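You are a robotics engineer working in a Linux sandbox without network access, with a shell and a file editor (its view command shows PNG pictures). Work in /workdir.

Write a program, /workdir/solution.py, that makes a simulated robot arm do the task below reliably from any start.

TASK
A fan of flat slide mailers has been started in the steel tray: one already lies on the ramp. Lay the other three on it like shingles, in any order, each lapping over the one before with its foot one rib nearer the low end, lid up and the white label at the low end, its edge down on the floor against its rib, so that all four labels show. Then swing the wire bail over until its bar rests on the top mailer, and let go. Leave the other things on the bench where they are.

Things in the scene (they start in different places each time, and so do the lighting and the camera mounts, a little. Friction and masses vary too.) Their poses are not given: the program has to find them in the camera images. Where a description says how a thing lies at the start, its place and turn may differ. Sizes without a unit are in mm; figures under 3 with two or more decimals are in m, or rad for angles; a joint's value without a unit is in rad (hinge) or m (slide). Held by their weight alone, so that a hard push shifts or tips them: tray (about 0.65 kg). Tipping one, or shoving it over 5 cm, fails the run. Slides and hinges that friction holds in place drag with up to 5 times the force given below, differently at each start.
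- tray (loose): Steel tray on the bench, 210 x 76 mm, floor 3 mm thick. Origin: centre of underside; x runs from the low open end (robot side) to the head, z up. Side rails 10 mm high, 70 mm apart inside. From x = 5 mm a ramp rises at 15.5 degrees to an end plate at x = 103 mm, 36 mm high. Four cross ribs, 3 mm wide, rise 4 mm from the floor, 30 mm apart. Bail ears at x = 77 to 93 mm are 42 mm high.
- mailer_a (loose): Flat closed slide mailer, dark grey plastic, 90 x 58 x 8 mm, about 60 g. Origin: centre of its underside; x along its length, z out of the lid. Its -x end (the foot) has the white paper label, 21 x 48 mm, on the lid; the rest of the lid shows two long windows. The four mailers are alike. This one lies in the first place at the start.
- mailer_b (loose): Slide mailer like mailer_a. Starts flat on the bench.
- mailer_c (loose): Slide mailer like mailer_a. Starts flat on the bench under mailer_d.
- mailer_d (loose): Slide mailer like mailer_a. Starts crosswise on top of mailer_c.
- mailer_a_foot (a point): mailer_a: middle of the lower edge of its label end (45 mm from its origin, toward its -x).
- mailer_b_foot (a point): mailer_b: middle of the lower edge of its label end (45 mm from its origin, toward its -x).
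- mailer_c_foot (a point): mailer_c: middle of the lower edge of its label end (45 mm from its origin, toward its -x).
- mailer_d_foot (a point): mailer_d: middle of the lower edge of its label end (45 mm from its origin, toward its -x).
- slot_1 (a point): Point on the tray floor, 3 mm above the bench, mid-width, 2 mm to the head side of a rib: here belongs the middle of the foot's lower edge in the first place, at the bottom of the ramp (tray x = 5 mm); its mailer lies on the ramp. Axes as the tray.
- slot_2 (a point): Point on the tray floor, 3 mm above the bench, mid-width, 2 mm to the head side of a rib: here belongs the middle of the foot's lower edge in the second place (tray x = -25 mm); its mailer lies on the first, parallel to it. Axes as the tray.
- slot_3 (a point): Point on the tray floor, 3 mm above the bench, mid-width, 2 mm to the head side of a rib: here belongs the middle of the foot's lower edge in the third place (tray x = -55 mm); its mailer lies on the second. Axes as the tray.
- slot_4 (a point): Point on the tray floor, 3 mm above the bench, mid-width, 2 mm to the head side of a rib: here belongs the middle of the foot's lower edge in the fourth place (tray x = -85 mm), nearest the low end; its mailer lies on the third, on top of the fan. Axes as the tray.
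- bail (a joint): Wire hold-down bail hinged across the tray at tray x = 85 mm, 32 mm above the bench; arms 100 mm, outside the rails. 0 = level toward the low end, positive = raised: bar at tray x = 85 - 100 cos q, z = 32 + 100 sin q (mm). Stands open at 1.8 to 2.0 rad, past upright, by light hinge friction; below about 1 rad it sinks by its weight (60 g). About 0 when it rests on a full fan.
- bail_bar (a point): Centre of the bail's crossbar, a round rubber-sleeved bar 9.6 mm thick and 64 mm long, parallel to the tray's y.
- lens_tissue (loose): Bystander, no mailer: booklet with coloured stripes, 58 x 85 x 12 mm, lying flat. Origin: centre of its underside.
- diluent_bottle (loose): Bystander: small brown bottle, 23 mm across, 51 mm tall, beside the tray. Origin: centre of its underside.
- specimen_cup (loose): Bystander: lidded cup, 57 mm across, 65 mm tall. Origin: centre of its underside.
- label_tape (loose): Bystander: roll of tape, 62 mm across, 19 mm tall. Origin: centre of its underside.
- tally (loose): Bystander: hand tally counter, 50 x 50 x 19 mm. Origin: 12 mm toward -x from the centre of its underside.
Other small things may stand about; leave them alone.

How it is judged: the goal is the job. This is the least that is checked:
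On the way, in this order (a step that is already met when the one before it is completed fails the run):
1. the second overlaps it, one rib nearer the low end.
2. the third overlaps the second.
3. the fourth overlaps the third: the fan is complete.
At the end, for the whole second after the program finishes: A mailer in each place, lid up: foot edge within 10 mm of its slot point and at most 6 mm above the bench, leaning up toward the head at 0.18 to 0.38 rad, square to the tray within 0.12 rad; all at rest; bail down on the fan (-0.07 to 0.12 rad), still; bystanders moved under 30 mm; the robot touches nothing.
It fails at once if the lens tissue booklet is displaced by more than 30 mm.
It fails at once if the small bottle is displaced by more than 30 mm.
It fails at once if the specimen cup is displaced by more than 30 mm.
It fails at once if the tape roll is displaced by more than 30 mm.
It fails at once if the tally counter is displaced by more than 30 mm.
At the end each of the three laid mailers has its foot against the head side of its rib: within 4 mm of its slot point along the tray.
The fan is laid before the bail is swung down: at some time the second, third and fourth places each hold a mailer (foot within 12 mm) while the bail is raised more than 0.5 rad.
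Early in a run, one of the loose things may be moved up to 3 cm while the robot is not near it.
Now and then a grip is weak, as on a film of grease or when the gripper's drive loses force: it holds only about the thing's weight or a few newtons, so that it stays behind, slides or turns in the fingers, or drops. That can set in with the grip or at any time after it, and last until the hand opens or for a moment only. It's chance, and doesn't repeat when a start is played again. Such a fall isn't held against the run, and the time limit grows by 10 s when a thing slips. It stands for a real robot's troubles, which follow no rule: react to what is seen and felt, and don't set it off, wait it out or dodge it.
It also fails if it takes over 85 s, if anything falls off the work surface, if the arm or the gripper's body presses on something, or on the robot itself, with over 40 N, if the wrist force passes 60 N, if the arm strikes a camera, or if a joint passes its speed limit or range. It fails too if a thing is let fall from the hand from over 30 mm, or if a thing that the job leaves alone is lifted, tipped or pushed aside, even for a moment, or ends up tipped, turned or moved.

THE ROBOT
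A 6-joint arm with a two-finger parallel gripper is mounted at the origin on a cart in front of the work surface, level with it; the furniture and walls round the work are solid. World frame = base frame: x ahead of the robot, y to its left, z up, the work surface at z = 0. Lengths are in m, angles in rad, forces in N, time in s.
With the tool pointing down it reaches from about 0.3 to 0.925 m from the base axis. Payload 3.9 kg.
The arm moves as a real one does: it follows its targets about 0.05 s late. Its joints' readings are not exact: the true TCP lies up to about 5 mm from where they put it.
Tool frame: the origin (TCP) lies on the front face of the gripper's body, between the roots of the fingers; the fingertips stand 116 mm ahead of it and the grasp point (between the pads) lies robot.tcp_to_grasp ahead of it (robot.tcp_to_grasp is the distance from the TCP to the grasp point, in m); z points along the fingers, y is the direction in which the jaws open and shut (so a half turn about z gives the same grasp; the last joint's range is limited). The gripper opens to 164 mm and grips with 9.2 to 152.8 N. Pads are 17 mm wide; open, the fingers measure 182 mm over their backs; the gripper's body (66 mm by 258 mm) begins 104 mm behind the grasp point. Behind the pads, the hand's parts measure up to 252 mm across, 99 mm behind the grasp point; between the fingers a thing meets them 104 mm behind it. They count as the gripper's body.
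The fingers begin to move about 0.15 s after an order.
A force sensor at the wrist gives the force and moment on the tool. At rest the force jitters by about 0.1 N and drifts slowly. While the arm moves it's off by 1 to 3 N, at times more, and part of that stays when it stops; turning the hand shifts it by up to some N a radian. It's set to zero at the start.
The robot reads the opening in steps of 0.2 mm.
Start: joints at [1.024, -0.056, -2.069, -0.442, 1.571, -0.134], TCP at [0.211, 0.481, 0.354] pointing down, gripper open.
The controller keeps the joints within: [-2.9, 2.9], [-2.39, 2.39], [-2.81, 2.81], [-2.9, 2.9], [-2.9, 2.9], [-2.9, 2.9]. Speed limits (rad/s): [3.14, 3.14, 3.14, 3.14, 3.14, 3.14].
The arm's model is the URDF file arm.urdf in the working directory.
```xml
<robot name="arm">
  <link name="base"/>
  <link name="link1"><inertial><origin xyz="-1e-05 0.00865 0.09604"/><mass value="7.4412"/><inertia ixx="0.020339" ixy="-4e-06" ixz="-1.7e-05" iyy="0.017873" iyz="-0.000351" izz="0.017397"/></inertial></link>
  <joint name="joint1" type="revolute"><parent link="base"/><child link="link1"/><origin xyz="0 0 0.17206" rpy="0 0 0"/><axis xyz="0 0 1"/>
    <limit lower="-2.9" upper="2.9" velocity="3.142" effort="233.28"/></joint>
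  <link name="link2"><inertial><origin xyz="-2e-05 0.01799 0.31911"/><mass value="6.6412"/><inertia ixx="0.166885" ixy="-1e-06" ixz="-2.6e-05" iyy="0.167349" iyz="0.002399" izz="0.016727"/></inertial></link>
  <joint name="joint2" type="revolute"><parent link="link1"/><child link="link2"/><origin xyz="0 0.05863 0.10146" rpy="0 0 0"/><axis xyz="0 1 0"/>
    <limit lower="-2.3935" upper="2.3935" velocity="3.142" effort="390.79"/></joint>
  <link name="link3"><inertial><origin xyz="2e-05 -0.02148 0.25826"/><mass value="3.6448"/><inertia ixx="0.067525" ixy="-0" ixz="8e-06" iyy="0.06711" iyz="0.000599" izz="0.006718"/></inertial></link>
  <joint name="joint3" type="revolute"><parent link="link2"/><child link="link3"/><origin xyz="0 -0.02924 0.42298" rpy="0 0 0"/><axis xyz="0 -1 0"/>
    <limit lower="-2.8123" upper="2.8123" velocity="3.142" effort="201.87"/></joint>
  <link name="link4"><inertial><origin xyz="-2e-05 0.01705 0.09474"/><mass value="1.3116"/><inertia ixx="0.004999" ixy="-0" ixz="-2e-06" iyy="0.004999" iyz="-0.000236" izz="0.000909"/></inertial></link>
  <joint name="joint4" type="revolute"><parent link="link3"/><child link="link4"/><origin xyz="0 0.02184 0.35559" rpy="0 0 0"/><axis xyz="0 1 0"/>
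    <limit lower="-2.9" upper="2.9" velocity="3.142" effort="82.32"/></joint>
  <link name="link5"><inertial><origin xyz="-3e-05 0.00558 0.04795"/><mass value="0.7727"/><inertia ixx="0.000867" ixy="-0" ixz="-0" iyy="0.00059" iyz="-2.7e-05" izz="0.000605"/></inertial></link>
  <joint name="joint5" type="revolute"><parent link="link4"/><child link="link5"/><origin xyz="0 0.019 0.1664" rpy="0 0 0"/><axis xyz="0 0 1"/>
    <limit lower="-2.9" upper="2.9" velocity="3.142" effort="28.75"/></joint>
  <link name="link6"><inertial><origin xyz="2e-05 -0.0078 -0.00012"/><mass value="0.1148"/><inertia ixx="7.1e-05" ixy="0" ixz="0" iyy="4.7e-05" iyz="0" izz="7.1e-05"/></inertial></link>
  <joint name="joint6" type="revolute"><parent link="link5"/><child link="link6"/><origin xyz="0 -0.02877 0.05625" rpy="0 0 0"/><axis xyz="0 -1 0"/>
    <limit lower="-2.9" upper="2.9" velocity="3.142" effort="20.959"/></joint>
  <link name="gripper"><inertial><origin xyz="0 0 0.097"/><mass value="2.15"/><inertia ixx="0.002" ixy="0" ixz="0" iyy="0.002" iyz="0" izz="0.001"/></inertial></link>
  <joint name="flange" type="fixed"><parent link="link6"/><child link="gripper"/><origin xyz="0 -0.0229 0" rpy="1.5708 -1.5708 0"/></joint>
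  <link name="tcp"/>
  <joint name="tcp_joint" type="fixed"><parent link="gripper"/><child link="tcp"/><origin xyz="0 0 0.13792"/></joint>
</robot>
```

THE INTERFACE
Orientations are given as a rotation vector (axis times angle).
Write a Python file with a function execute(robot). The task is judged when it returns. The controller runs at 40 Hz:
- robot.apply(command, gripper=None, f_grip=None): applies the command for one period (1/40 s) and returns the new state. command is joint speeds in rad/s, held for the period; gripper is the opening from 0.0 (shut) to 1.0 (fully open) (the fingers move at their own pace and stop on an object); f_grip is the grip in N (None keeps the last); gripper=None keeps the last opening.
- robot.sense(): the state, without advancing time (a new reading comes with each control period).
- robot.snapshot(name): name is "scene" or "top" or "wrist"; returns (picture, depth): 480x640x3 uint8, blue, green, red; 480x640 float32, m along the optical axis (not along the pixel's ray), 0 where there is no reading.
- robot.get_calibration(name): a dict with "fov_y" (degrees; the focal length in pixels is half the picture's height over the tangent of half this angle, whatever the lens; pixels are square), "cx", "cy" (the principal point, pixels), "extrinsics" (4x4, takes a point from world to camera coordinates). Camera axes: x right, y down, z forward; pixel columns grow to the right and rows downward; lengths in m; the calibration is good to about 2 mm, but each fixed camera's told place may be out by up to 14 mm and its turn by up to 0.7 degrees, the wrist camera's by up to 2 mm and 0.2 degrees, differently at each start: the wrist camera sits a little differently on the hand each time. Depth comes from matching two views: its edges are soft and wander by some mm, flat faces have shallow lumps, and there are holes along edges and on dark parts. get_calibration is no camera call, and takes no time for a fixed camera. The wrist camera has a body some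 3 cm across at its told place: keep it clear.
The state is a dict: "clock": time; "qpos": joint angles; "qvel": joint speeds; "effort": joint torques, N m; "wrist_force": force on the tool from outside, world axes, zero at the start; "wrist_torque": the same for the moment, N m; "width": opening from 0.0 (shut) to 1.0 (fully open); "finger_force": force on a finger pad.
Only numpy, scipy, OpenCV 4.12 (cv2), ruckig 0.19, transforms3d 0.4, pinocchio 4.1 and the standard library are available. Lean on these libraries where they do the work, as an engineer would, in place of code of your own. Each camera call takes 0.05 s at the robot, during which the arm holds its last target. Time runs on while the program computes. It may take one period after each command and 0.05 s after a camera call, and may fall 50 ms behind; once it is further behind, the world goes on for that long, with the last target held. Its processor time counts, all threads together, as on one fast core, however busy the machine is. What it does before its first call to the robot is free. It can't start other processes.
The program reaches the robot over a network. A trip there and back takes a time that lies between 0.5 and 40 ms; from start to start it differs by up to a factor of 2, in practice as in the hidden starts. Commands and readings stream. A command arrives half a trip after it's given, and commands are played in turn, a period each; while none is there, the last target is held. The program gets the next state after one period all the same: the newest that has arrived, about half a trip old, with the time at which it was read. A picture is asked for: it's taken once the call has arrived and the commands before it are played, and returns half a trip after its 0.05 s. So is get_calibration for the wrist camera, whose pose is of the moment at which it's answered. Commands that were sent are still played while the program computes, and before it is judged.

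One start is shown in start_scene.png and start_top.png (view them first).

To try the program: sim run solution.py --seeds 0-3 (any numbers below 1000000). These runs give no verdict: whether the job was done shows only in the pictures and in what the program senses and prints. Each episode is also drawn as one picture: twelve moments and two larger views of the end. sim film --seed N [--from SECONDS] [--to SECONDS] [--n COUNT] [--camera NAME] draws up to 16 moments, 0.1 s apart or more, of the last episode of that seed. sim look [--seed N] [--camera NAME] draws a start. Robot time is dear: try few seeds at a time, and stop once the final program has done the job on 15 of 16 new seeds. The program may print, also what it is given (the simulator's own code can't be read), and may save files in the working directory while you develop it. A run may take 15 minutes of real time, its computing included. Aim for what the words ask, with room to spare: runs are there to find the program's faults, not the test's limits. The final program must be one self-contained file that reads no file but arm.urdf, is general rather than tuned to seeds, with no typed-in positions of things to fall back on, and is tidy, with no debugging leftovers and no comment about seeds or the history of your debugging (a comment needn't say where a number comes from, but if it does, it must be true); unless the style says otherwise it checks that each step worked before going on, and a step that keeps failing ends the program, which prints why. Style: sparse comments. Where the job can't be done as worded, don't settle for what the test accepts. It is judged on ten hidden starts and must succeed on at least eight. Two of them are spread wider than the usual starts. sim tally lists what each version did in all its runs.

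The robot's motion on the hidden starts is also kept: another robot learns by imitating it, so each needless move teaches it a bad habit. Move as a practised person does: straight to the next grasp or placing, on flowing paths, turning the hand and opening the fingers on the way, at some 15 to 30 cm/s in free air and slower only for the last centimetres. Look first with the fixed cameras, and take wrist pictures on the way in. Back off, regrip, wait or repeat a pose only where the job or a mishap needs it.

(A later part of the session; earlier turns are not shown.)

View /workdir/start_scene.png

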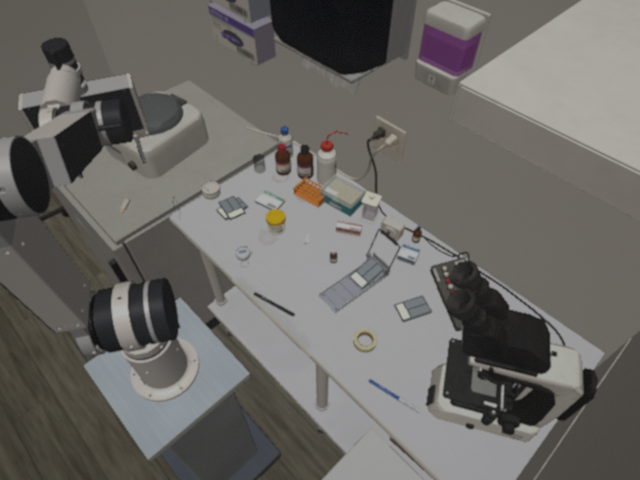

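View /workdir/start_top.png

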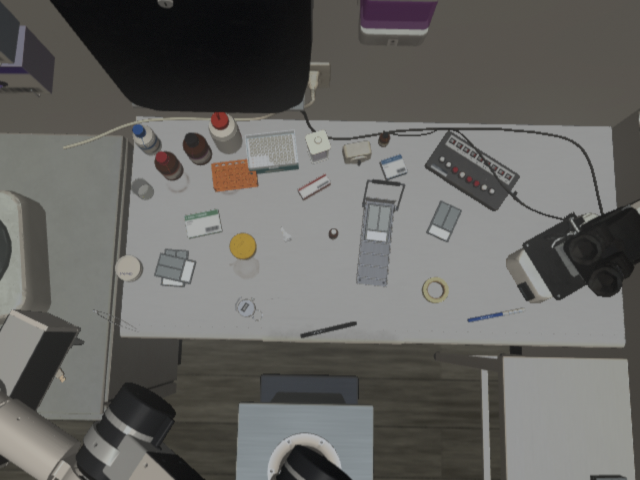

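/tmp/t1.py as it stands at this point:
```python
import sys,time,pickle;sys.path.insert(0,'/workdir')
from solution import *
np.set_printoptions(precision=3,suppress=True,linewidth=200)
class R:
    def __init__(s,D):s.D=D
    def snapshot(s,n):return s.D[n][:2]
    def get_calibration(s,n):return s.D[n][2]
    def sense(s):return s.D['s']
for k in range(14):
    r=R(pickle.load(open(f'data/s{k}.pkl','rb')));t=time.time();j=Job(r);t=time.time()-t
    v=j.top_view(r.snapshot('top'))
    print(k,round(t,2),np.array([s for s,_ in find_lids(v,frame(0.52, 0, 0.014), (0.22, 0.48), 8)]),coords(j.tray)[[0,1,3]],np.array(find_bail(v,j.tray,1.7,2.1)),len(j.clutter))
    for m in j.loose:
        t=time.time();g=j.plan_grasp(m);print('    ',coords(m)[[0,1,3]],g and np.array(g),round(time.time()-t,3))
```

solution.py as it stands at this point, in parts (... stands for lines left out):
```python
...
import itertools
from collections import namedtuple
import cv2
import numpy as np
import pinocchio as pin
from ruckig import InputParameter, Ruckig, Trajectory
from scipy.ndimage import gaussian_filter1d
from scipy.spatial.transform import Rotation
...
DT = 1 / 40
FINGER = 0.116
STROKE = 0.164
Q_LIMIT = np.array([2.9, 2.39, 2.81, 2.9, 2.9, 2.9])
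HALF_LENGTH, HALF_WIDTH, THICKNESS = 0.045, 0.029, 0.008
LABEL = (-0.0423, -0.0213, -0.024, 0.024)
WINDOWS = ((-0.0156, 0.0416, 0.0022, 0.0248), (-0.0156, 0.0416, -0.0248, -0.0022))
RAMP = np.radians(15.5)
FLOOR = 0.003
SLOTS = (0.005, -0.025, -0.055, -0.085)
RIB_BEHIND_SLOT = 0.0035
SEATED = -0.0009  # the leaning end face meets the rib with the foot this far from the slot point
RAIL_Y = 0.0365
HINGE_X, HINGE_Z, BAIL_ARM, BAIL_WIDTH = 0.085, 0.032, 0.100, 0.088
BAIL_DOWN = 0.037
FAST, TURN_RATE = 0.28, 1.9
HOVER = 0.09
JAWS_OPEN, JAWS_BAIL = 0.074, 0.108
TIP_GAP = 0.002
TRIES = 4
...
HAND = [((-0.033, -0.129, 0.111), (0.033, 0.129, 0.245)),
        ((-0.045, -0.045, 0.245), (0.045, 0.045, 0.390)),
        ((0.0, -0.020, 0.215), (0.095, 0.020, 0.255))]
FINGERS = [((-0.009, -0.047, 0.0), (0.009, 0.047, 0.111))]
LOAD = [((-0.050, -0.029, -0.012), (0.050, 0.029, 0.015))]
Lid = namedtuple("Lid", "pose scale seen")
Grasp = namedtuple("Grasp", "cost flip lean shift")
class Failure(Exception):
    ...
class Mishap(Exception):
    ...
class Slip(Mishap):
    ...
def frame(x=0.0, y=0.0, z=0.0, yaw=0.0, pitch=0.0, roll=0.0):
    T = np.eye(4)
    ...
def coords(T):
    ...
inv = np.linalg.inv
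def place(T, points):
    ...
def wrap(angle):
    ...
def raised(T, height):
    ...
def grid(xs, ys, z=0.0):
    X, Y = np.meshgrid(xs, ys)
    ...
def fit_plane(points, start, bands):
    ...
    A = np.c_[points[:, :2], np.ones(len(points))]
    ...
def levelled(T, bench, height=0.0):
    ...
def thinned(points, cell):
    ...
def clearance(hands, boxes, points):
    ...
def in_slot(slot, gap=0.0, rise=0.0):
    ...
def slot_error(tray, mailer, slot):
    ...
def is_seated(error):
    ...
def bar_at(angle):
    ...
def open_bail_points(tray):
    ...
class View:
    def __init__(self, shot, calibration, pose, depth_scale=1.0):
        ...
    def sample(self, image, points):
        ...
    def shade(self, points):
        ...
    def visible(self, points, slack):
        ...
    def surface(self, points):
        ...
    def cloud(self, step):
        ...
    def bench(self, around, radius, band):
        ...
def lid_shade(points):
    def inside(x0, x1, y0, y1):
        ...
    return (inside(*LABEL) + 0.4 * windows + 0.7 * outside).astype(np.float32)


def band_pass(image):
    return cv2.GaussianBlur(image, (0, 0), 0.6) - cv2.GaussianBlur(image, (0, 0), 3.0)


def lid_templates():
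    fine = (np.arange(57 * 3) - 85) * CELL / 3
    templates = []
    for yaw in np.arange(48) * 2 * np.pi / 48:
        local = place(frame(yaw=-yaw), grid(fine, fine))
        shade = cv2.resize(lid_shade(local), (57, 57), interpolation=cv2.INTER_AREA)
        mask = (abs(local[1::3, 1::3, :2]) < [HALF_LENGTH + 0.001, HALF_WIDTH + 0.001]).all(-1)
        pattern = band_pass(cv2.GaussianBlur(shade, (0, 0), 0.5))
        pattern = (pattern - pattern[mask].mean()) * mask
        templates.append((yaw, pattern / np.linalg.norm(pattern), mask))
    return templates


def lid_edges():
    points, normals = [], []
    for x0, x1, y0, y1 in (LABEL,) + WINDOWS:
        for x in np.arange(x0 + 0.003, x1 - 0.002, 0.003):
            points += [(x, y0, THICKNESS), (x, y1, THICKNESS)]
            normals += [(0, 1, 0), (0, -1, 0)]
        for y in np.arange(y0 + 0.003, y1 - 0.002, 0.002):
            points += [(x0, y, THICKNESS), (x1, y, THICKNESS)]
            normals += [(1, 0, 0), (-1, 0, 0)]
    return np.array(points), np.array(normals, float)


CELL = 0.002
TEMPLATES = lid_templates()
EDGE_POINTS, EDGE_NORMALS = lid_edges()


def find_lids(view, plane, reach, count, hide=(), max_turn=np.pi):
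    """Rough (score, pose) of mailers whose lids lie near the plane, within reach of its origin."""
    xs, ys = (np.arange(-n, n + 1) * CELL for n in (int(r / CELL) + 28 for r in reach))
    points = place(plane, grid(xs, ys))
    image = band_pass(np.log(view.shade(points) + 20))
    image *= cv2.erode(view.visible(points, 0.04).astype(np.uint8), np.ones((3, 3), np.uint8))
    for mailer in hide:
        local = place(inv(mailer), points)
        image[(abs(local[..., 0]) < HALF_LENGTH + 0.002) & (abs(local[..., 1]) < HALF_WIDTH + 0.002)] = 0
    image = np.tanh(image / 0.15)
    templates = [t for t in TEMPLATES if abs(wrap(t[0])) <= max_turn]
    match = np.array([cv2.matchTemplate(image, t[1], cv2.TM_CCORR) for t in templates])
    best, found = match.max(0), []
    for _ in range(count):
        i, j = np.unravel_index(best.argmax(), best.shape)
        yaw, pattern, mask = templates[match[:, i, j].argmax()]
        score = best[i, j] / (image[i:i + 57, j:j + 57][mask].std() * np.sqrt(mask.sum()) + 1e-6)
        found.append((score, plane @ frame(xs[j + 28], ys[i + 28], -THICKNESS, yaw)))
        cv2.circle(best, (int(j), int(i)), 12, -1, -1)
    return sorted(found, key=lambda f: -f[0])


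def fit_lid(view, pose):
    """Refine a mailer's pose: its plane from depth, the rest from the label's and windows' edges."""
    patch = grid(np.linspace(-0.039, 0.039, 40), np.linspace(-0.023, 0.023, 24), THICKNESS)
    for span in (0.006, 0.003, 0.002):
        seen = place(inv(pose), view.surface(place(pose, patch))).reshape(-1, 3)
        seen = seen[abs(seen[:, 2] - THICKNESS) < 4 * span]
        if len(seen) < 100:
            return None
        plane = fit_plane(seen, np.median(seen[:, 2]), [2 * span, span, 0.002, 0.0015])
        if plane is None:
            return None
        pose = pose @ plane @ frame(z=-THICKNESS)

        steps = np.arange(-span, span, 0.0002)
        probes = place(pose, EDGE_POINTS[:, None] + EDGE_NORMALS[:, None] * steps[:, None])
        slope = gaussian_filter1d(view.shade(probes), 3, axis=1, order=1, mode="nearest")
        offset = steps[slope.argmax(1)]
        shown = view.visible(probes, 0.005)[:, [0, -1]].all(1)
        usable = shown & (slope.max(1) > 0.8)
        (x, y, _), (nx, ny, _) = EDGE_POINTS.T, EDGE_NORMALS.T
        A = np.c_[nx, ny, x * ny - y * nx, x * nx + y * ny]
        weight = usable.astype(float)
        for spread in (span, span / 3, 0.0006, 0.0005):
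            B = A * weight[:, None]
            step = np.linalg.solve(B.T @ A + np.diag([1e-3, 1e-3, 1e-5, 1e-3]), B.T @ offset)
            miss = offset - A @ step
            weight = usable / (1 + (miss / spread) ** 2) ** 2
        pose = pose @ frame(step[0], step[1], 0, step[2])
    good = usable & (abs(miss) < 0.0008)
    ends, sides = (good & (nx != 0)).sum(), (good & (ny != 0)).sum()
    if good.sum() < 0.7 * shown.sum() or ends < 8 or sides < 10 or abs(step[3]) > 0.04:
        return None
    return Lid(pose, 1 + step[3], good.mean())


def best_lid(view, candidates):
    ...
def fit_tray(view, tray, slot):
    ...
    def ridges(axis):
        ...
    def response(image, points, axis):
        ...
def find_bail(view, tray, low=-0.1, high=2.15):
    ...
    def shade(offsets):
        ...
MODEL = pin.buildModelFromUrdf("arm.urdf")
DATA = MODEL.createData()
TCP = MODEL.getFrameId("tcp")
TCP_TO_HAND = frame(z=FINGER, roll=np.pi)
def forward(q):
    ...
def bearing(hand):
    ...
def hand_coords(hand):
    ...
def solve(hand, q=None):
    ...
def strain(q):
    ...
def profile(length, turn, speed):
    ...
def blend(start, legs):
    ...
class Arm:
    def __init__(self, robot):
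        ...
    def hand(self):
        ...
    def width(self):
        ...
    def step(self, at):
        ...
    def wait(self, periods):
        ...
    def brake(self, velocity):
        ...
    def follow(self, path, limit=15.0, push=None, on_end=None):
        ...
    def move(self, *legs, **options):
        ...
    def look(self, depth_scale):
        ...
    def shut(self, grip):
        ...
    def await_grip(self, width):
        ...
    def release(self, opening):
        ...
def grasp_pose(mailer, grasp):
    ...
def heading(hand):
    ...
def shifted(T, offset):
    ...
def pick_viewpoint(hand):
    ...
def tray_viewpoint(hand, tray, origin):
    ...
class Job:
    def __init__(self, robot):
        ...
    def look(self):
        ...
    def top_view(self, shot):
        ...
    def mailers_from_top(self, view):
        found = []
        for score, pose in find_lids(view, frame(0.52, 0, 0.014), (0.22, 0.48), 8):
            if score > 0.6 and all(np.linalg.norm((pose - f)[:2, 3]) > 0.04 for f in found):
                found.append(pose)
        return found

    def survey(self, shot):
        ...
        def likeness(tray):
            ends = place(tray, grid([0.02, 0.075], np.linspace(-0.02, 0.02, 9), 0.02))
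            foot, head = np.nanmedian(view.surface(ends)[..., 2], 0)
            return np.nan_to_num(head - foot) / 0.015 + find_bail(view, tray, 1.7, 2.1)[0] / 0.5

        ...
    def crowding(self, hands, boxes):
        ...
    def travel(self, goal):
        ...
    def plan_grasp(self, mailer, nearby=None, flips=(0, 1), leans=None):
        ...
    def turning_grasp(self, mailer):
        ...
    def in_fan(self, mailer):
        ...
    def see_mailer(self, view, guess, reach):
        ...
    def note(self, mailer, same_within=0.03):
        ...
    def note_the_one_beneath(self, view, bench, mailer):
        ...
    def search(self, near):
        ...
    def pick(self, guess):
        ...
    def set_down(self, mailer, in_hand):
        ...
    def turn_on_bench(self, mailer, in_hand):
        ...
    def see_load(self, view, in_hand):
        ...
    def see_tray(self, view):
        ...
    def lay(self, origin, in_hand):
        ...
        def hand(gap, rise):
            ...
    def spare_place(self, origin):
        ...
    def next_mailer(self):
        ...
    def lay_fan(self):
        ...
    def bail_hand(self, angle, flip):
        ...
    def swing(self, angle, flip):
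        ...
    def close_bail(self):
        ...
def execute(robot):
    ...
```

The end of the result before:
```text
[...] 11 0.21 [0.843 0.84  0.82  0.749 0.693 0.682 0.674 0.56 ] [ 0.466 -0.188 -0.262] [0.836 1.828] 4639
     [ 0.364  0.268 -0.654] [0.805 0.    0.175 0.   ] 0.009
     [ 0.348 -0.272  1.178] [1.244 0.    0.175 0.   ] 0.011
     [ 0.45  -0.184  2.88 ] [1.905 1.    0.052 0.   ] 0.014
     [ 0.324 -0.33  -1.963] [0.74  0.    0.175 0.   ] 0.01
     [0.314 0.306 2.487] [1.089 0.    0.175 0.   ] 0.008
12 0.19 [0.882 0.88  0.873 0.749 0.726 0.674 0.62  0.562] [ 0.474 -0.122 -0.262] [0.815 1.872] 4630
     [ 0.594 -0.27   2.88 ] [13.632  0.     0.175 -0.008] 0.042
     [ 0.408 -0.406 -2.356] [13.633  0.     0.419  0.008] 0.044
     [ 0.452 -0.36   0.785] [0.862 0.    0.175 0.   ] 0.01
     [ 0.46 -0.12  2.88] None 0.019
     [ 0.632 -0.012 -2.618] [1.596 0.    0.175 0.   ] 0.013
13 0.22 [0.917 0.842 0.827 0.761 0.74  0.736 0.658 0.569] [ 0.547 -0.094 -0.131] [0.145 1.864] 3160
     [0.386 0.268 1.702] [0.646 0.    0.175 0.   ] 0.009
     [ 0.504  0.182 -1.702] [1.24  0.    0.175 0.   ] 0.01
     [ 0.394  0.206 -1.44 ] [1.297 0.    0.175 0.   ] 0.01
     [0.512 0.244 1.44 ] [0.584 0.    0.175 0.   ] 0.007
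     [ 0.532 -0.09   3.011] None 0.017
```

```bash
cd /workdir; python3 - <<'E'
s=open('solution.py').read()
a=s.index('def lid_templates');b=s.index('def lid_edges')
s=s[:a]+'''def lid_templates():
    """Per yaw: the lid's band-passed pattern, its plain shades and its mask."""
    fine = (np.arange(57 * 3) - 85) * CELL / 3
    templates = []
    for yaw in np.arange(48) * YAW_STEP:
        local = place(frame(yaw=-yaw), grid(fine, fine))
        shade = cv2.resize(lid_shade(local), (57, 57), interpolation=cv2.INTER_AREA)
        shade = cv2.GaussianBlur(shade, (0, 0), 0.7)
        mask = (abs(local[1::3, 1::3, :2]) < [HALF_LENGTH + 0.001, HALF_WIDTH + 0.001]).all(-1)
        pattern = band_pass(shade)
        templates.append((yaw, (pattern - pattern[mask].mean()) * mask, shade, mask))
    return templates


'''+s[b:]
s=s.replace("CELL = 0.002\n","CELL, YAW_STEP = 0.002, 2 * np.pi / 48\n")
a=s.index('def find_lids');b=s.index('def fit_lid')
s=s[:a]+'''def correlation(a, b):
    a, b = a - a.mean(), b - b.mean()
    return a @ b / (np.linalg.norm(a) * np.linalg.norm(b) + 1e-9)


def find_lids(view, plane, reach, count, hide=(), max_turn=np.pi):
    """Rough (score, pose) of mailers whose lids lie near the plane, within reach of its origin."""
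    xs, ys = (np.arange(-n, n + 1) * CELL for n in (int(r / CELL) + 28 for r in reach))
    points = place(plane, grid(xs, ys))
    shades = view.shade(points)
    shown = cv2.erode(view.visible(points, 0.04).astype(np.uint8), np.ones((3, 3), np.uint8)) > 0
    for mailer in hide:
        shown &= (abs(place(inv(mailer), points)[..., :2]) > [HALF_LENGTH + 0.002, HALF_WIDTH + 0.002]).any(-1)
    lines = np.tanh(band_pass(np.log(shades + 20)) / 0.15) * shown
    templates = [t for t in TEMPLATES if abs(wrap(t[0])) <= max_turn]
    match = np.array([cv2.matchTemplate(lines, t[1], cv2.TM_CCORR) for t in templates])
    best, found = match.max(0), []
    for _ in range(count):
        i, j = np.unravel_index(best.argmax(), best.shape)
        cv2.circle(best, (int(j), int(i)), 8, -1e9, -1)
        k = match[:, i, j].argmax()
        yaw, pattern, shade, mask = templates[k]
        window = np.s_[i:i + 57, j:j + 57]
        bare = mask & shown[window]
        if bare.sum() < 150:
            continue
        score = correlation(lines[window][mask], pattern[mask]) * correlation(shades[window][bare], shade[bare])
        before, peak, after = match[np.arange(k - 1, k + 2) % len(templates), i, j]
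        yaw += YAW_STEP * (after - before) / (2 * (2 * peak - before - after) + 1e-9)
        found.append((score, plane @ frame(xs[j + 28], ys[i + 28], -THICKNESS, yaw)))
    return sorted(found, key=lambda f: -f[0])


'''+s[b:]
s=s.replace("(0.22, 0.48), 8)","(0.22, 0.48), 10)").replace("score > 0.6 and all(np.linalg.norm((pose - f)[:2, 3]) > 0.04","score > 0.6 and all(np.linalg.norm((pose - f)[:2, 3]) > 0.065")
s=s.replace("            return np.nan_to_num(head","            print('   L',round(head-foot,4),round(foot+head,3),find_bail(view, tray, 1.7, 2.1)[0])\n            return np.nan_to_num(head")
open('solution.py','w').write(s)
E
sed -i 's/0.48), 8)/0.48), 10)/' /tmp/t1.py; python3 /tmp/t1.py
```

```text
   L 0.0177 0.042 0.8071425
   L -0.006 0.027 0.06871891
   L -0.0029 0.015 0.00082901923
0 0.49 [0.828 0.81  0.682 0.58  0.411 0.35  0.277 0.277 0.248 0.219] [ 0.512 -0.057 -0.288] [0.807 1.988] 2580
     [0.434 0.318 1.724] [0.685 0.    0.175 0.   ] 0.01
     [0.564 0.246 1.105] [0.454 0.    0.175 0.   ] 0.005
   L -0.0022 0.005 0.037844963
   L 0.0153 0.038 0.8128233
   L -0.0005 0.029 0.05735129
1 0.31 [0.861 0.819 0.792 0.628 0.455 0.44  0.357 0.342 0.243 0.212] [ 0.567 -0.131  0.116] [0.813 1.868] 3082
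     [ 0.38  -0.356 -1.841] [1.011 0.    0.052 0.   ] 0.016
     [0.572 0.364 2.131] [0.873 0.    0.175 0.   ] 0.015
   L 0.0192 0.042 0.59355193
   L -0.0013 0.035 0.056314405
   L -0.0024 0.015 0.00090978073
2 0.33 [0.862 0.826 0.787 0.65  0.497 0.451 0.44  0.382 0.372 0.22 ] [ 0.55  -0.147 -0.267] [0.594 1.904] 2709
     [0.592 0.316 2.733] [1.35  0.    0.175 0.   ] 0.01
     [ 0.454 -0.298  0.693] [0.755 0.    0.175 0.   ] 0.009
   L -0.0013 0.028 0.06463586
   L 0.0057 0.008 0.00076557574
   L 0.0116 0.039 0.5261837
3 0.21 [0.883 0.832 0.707 0.65  0.454 0.403 0.39  0.306 0.3   0.265] [ 0.479 -0.206 -0.075] [0.526 1.792] 2736
     [ 0.592 -0.334  1.298] [1.21  0.    0.052 0.   ] 0.014
     [ 0.43  -0.338  0.376] [1.116 0.    0.297 0.   ] 0.021
   L -0.0017 0.009 0.0007631416
   L -0.0024 0.034 0.16960292
   L 0.0117 0.048 0.23214538
4 0.22 [0.761 0.756 0.756 0.712 0.512 0.475 0.448 0.442 0.313 0.238] [ 0.48  -0.133 -0.274] [0.232 1.876] 4110
     [ 0.522 -0.318 -1.63 ] [0.669 0.    0.175 0.   ] 0.009
     [ 0.378 -0.302  2.13 ] None 0.017
   L 0.0014 0.03 0.00083320343
   L -0.0031 0.015 0.0016846764
   L -0.0055 0.01 0.026905658
5 0.22 [0.735 0.656 0.644 0.558 0.532 0.528 0.393 0.357 0.241 0.151] [ 0.388  0.327 -0.238] [0.001 1.712] 3735
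     [ 0.432 -0.254  0.088] [0.823 0.    0.175 0.   ] 0.01
     [ 0.504 -0.134  2.882] [1.337 1.    0.175 0.   ] 0.016
   L 0.0007 0.014 0.0012316542
   L 0.0148 0.036 0.49843225
   L 0.0065 0.022 0.00031962848
6 0.22 [0.894 0.828 0.78  0.687 0.644 0.515 0.328 0.237 0.151 0.092] [ 0.475 -0.134 -0.131] [0.498 2.012] 4525
     [0.4   0.2   2.082] [0.941 0.    0.175 0.   ] 0.011
     [0.528 0.39  1.573] [0.528 0.    0.175 0.   ] 0.007
   L -0.0018 0.032 0.0752045
   L -0.0012 0.011 0.009930281
   L 0.0116 0.049 0.7334262
7 0.23 [0.788 0.774 0.629 0.62  0.506 0.449 0.436 0.407 0.327 0.255] [ 0.528 -0.154 -0.218] [0.733 1.864] 5305
     [ 0.412 -0.378  2.899] [2.081 0.    0.175 0.008] 0.022
     [ 0.6   -0.334  0.962] [0.857 0.    0.175 0.   ] 0.012
   L -0.0043 0.027 0.033997554
   L 0.0004 0.011 0.16173889
   L 0.0098 0.05 0.6583855
8 0.23 [0.837 0.773 0.733 0.622 0.459 0.446 0.425 0.335 0.256 0.182] [ 0.543 -0.125  0.023] [0.658 1.964] 2719
     [ 0.602 -0.346  0.546] [0.59  0.    0.175 0.   ] 0.01
     [ 0.422  0.238 -1.778] [1.475 0.    0.175 0.   ] 0.01
   L -0.006 0.032 0.0077509293
   L -0.0001 0.016 0.0011029767
   L 0.0163 0.046 0.33314776
9 0.2 [0.737 0.691 0.69  0.671 0.521 0.502 0.327 0.287 0.245 0.15 ] [ 0.537 -0.088  0.034] [0.333 1.932] 2734
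     [ 0.438  0.192 -0.619] [0.697 0.    0.175 0.   ] 0.01
     [ 0.594 -0.258  0.325] [0.407 0.    0.175 0.   ] 0.007
   L 0.0116 0.039 0.14706615
   L 0.0046 0.016 0.08274511
   L -0.005 0.034 0.09508938
10 0.21 [0.851 0.802 0.758 0.678 0.521 0.484 0.428 0.353 0.321 0.254] [ 0.506 -0.08  -0.245] [0.147 1.848] 2755
     [ 0.386 -0.372  2.78 ] [1.628 0.    0.175 0.   ] 0.012
     [ 0.384  0.32  -0.712] [0.79  0.    0.175 0.   ] 0.008
   L 0.0054 0.047 0.85272294
   L -0.0023 0.037 0.07506601
   L 0.0081 0.01 0.16873501
11 0.22 [0.805 0.768 0.762 0.532 0.51  0.455 0.362 0.348 0.321 0.221] [ 0.466 -0.187 -0.283] [0.853 1.828] 4639
     [ 0.362  0.268 -0.684] [0.812 0.    0.175 0.   ] 0.009
     [ 0.348 -0.272  1.212] [1.315 0.    0.175 0.   ] 0.012
   L 0.0122 0.045 0.82878596
   L 0.0046 0.021 0.022323703
   L -0.0029 0.031 0.14178002
12 0.19 [0.835 0.812 0.807 0.591 0.498 0.463 0.387 0.323 0.234 0.197] [ 0.474 -0.123 -0.238] [0.829 1.868] 4630
     [ 0.408 -0.406 -2.335] [13.623  0.     0.052 -0.008] 0.049
     [ 0.594 -0.27   2.892] [11.673  0.     0.052  0.   ] 0.053
   L 0.0036 0.017 0.0005690082
   L 0.0038 0.026 0.13457753
   L 0.0129 0.052 0.04515832
13 0.33 [0.883 0.789 0.779 0.618 0.523 0.488 0.479 0.411 0.345 0.258] [ 0.547 -0.092 -0.17 ] [0.045 1.868] 3160
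     [0.386 0.268 1.69 ] [0.646 0.    0.175 0.   ] 0.006
     [ 0.504  0.182 -1.678] [1.206 0.    0.175 0.   ] 0.007
```

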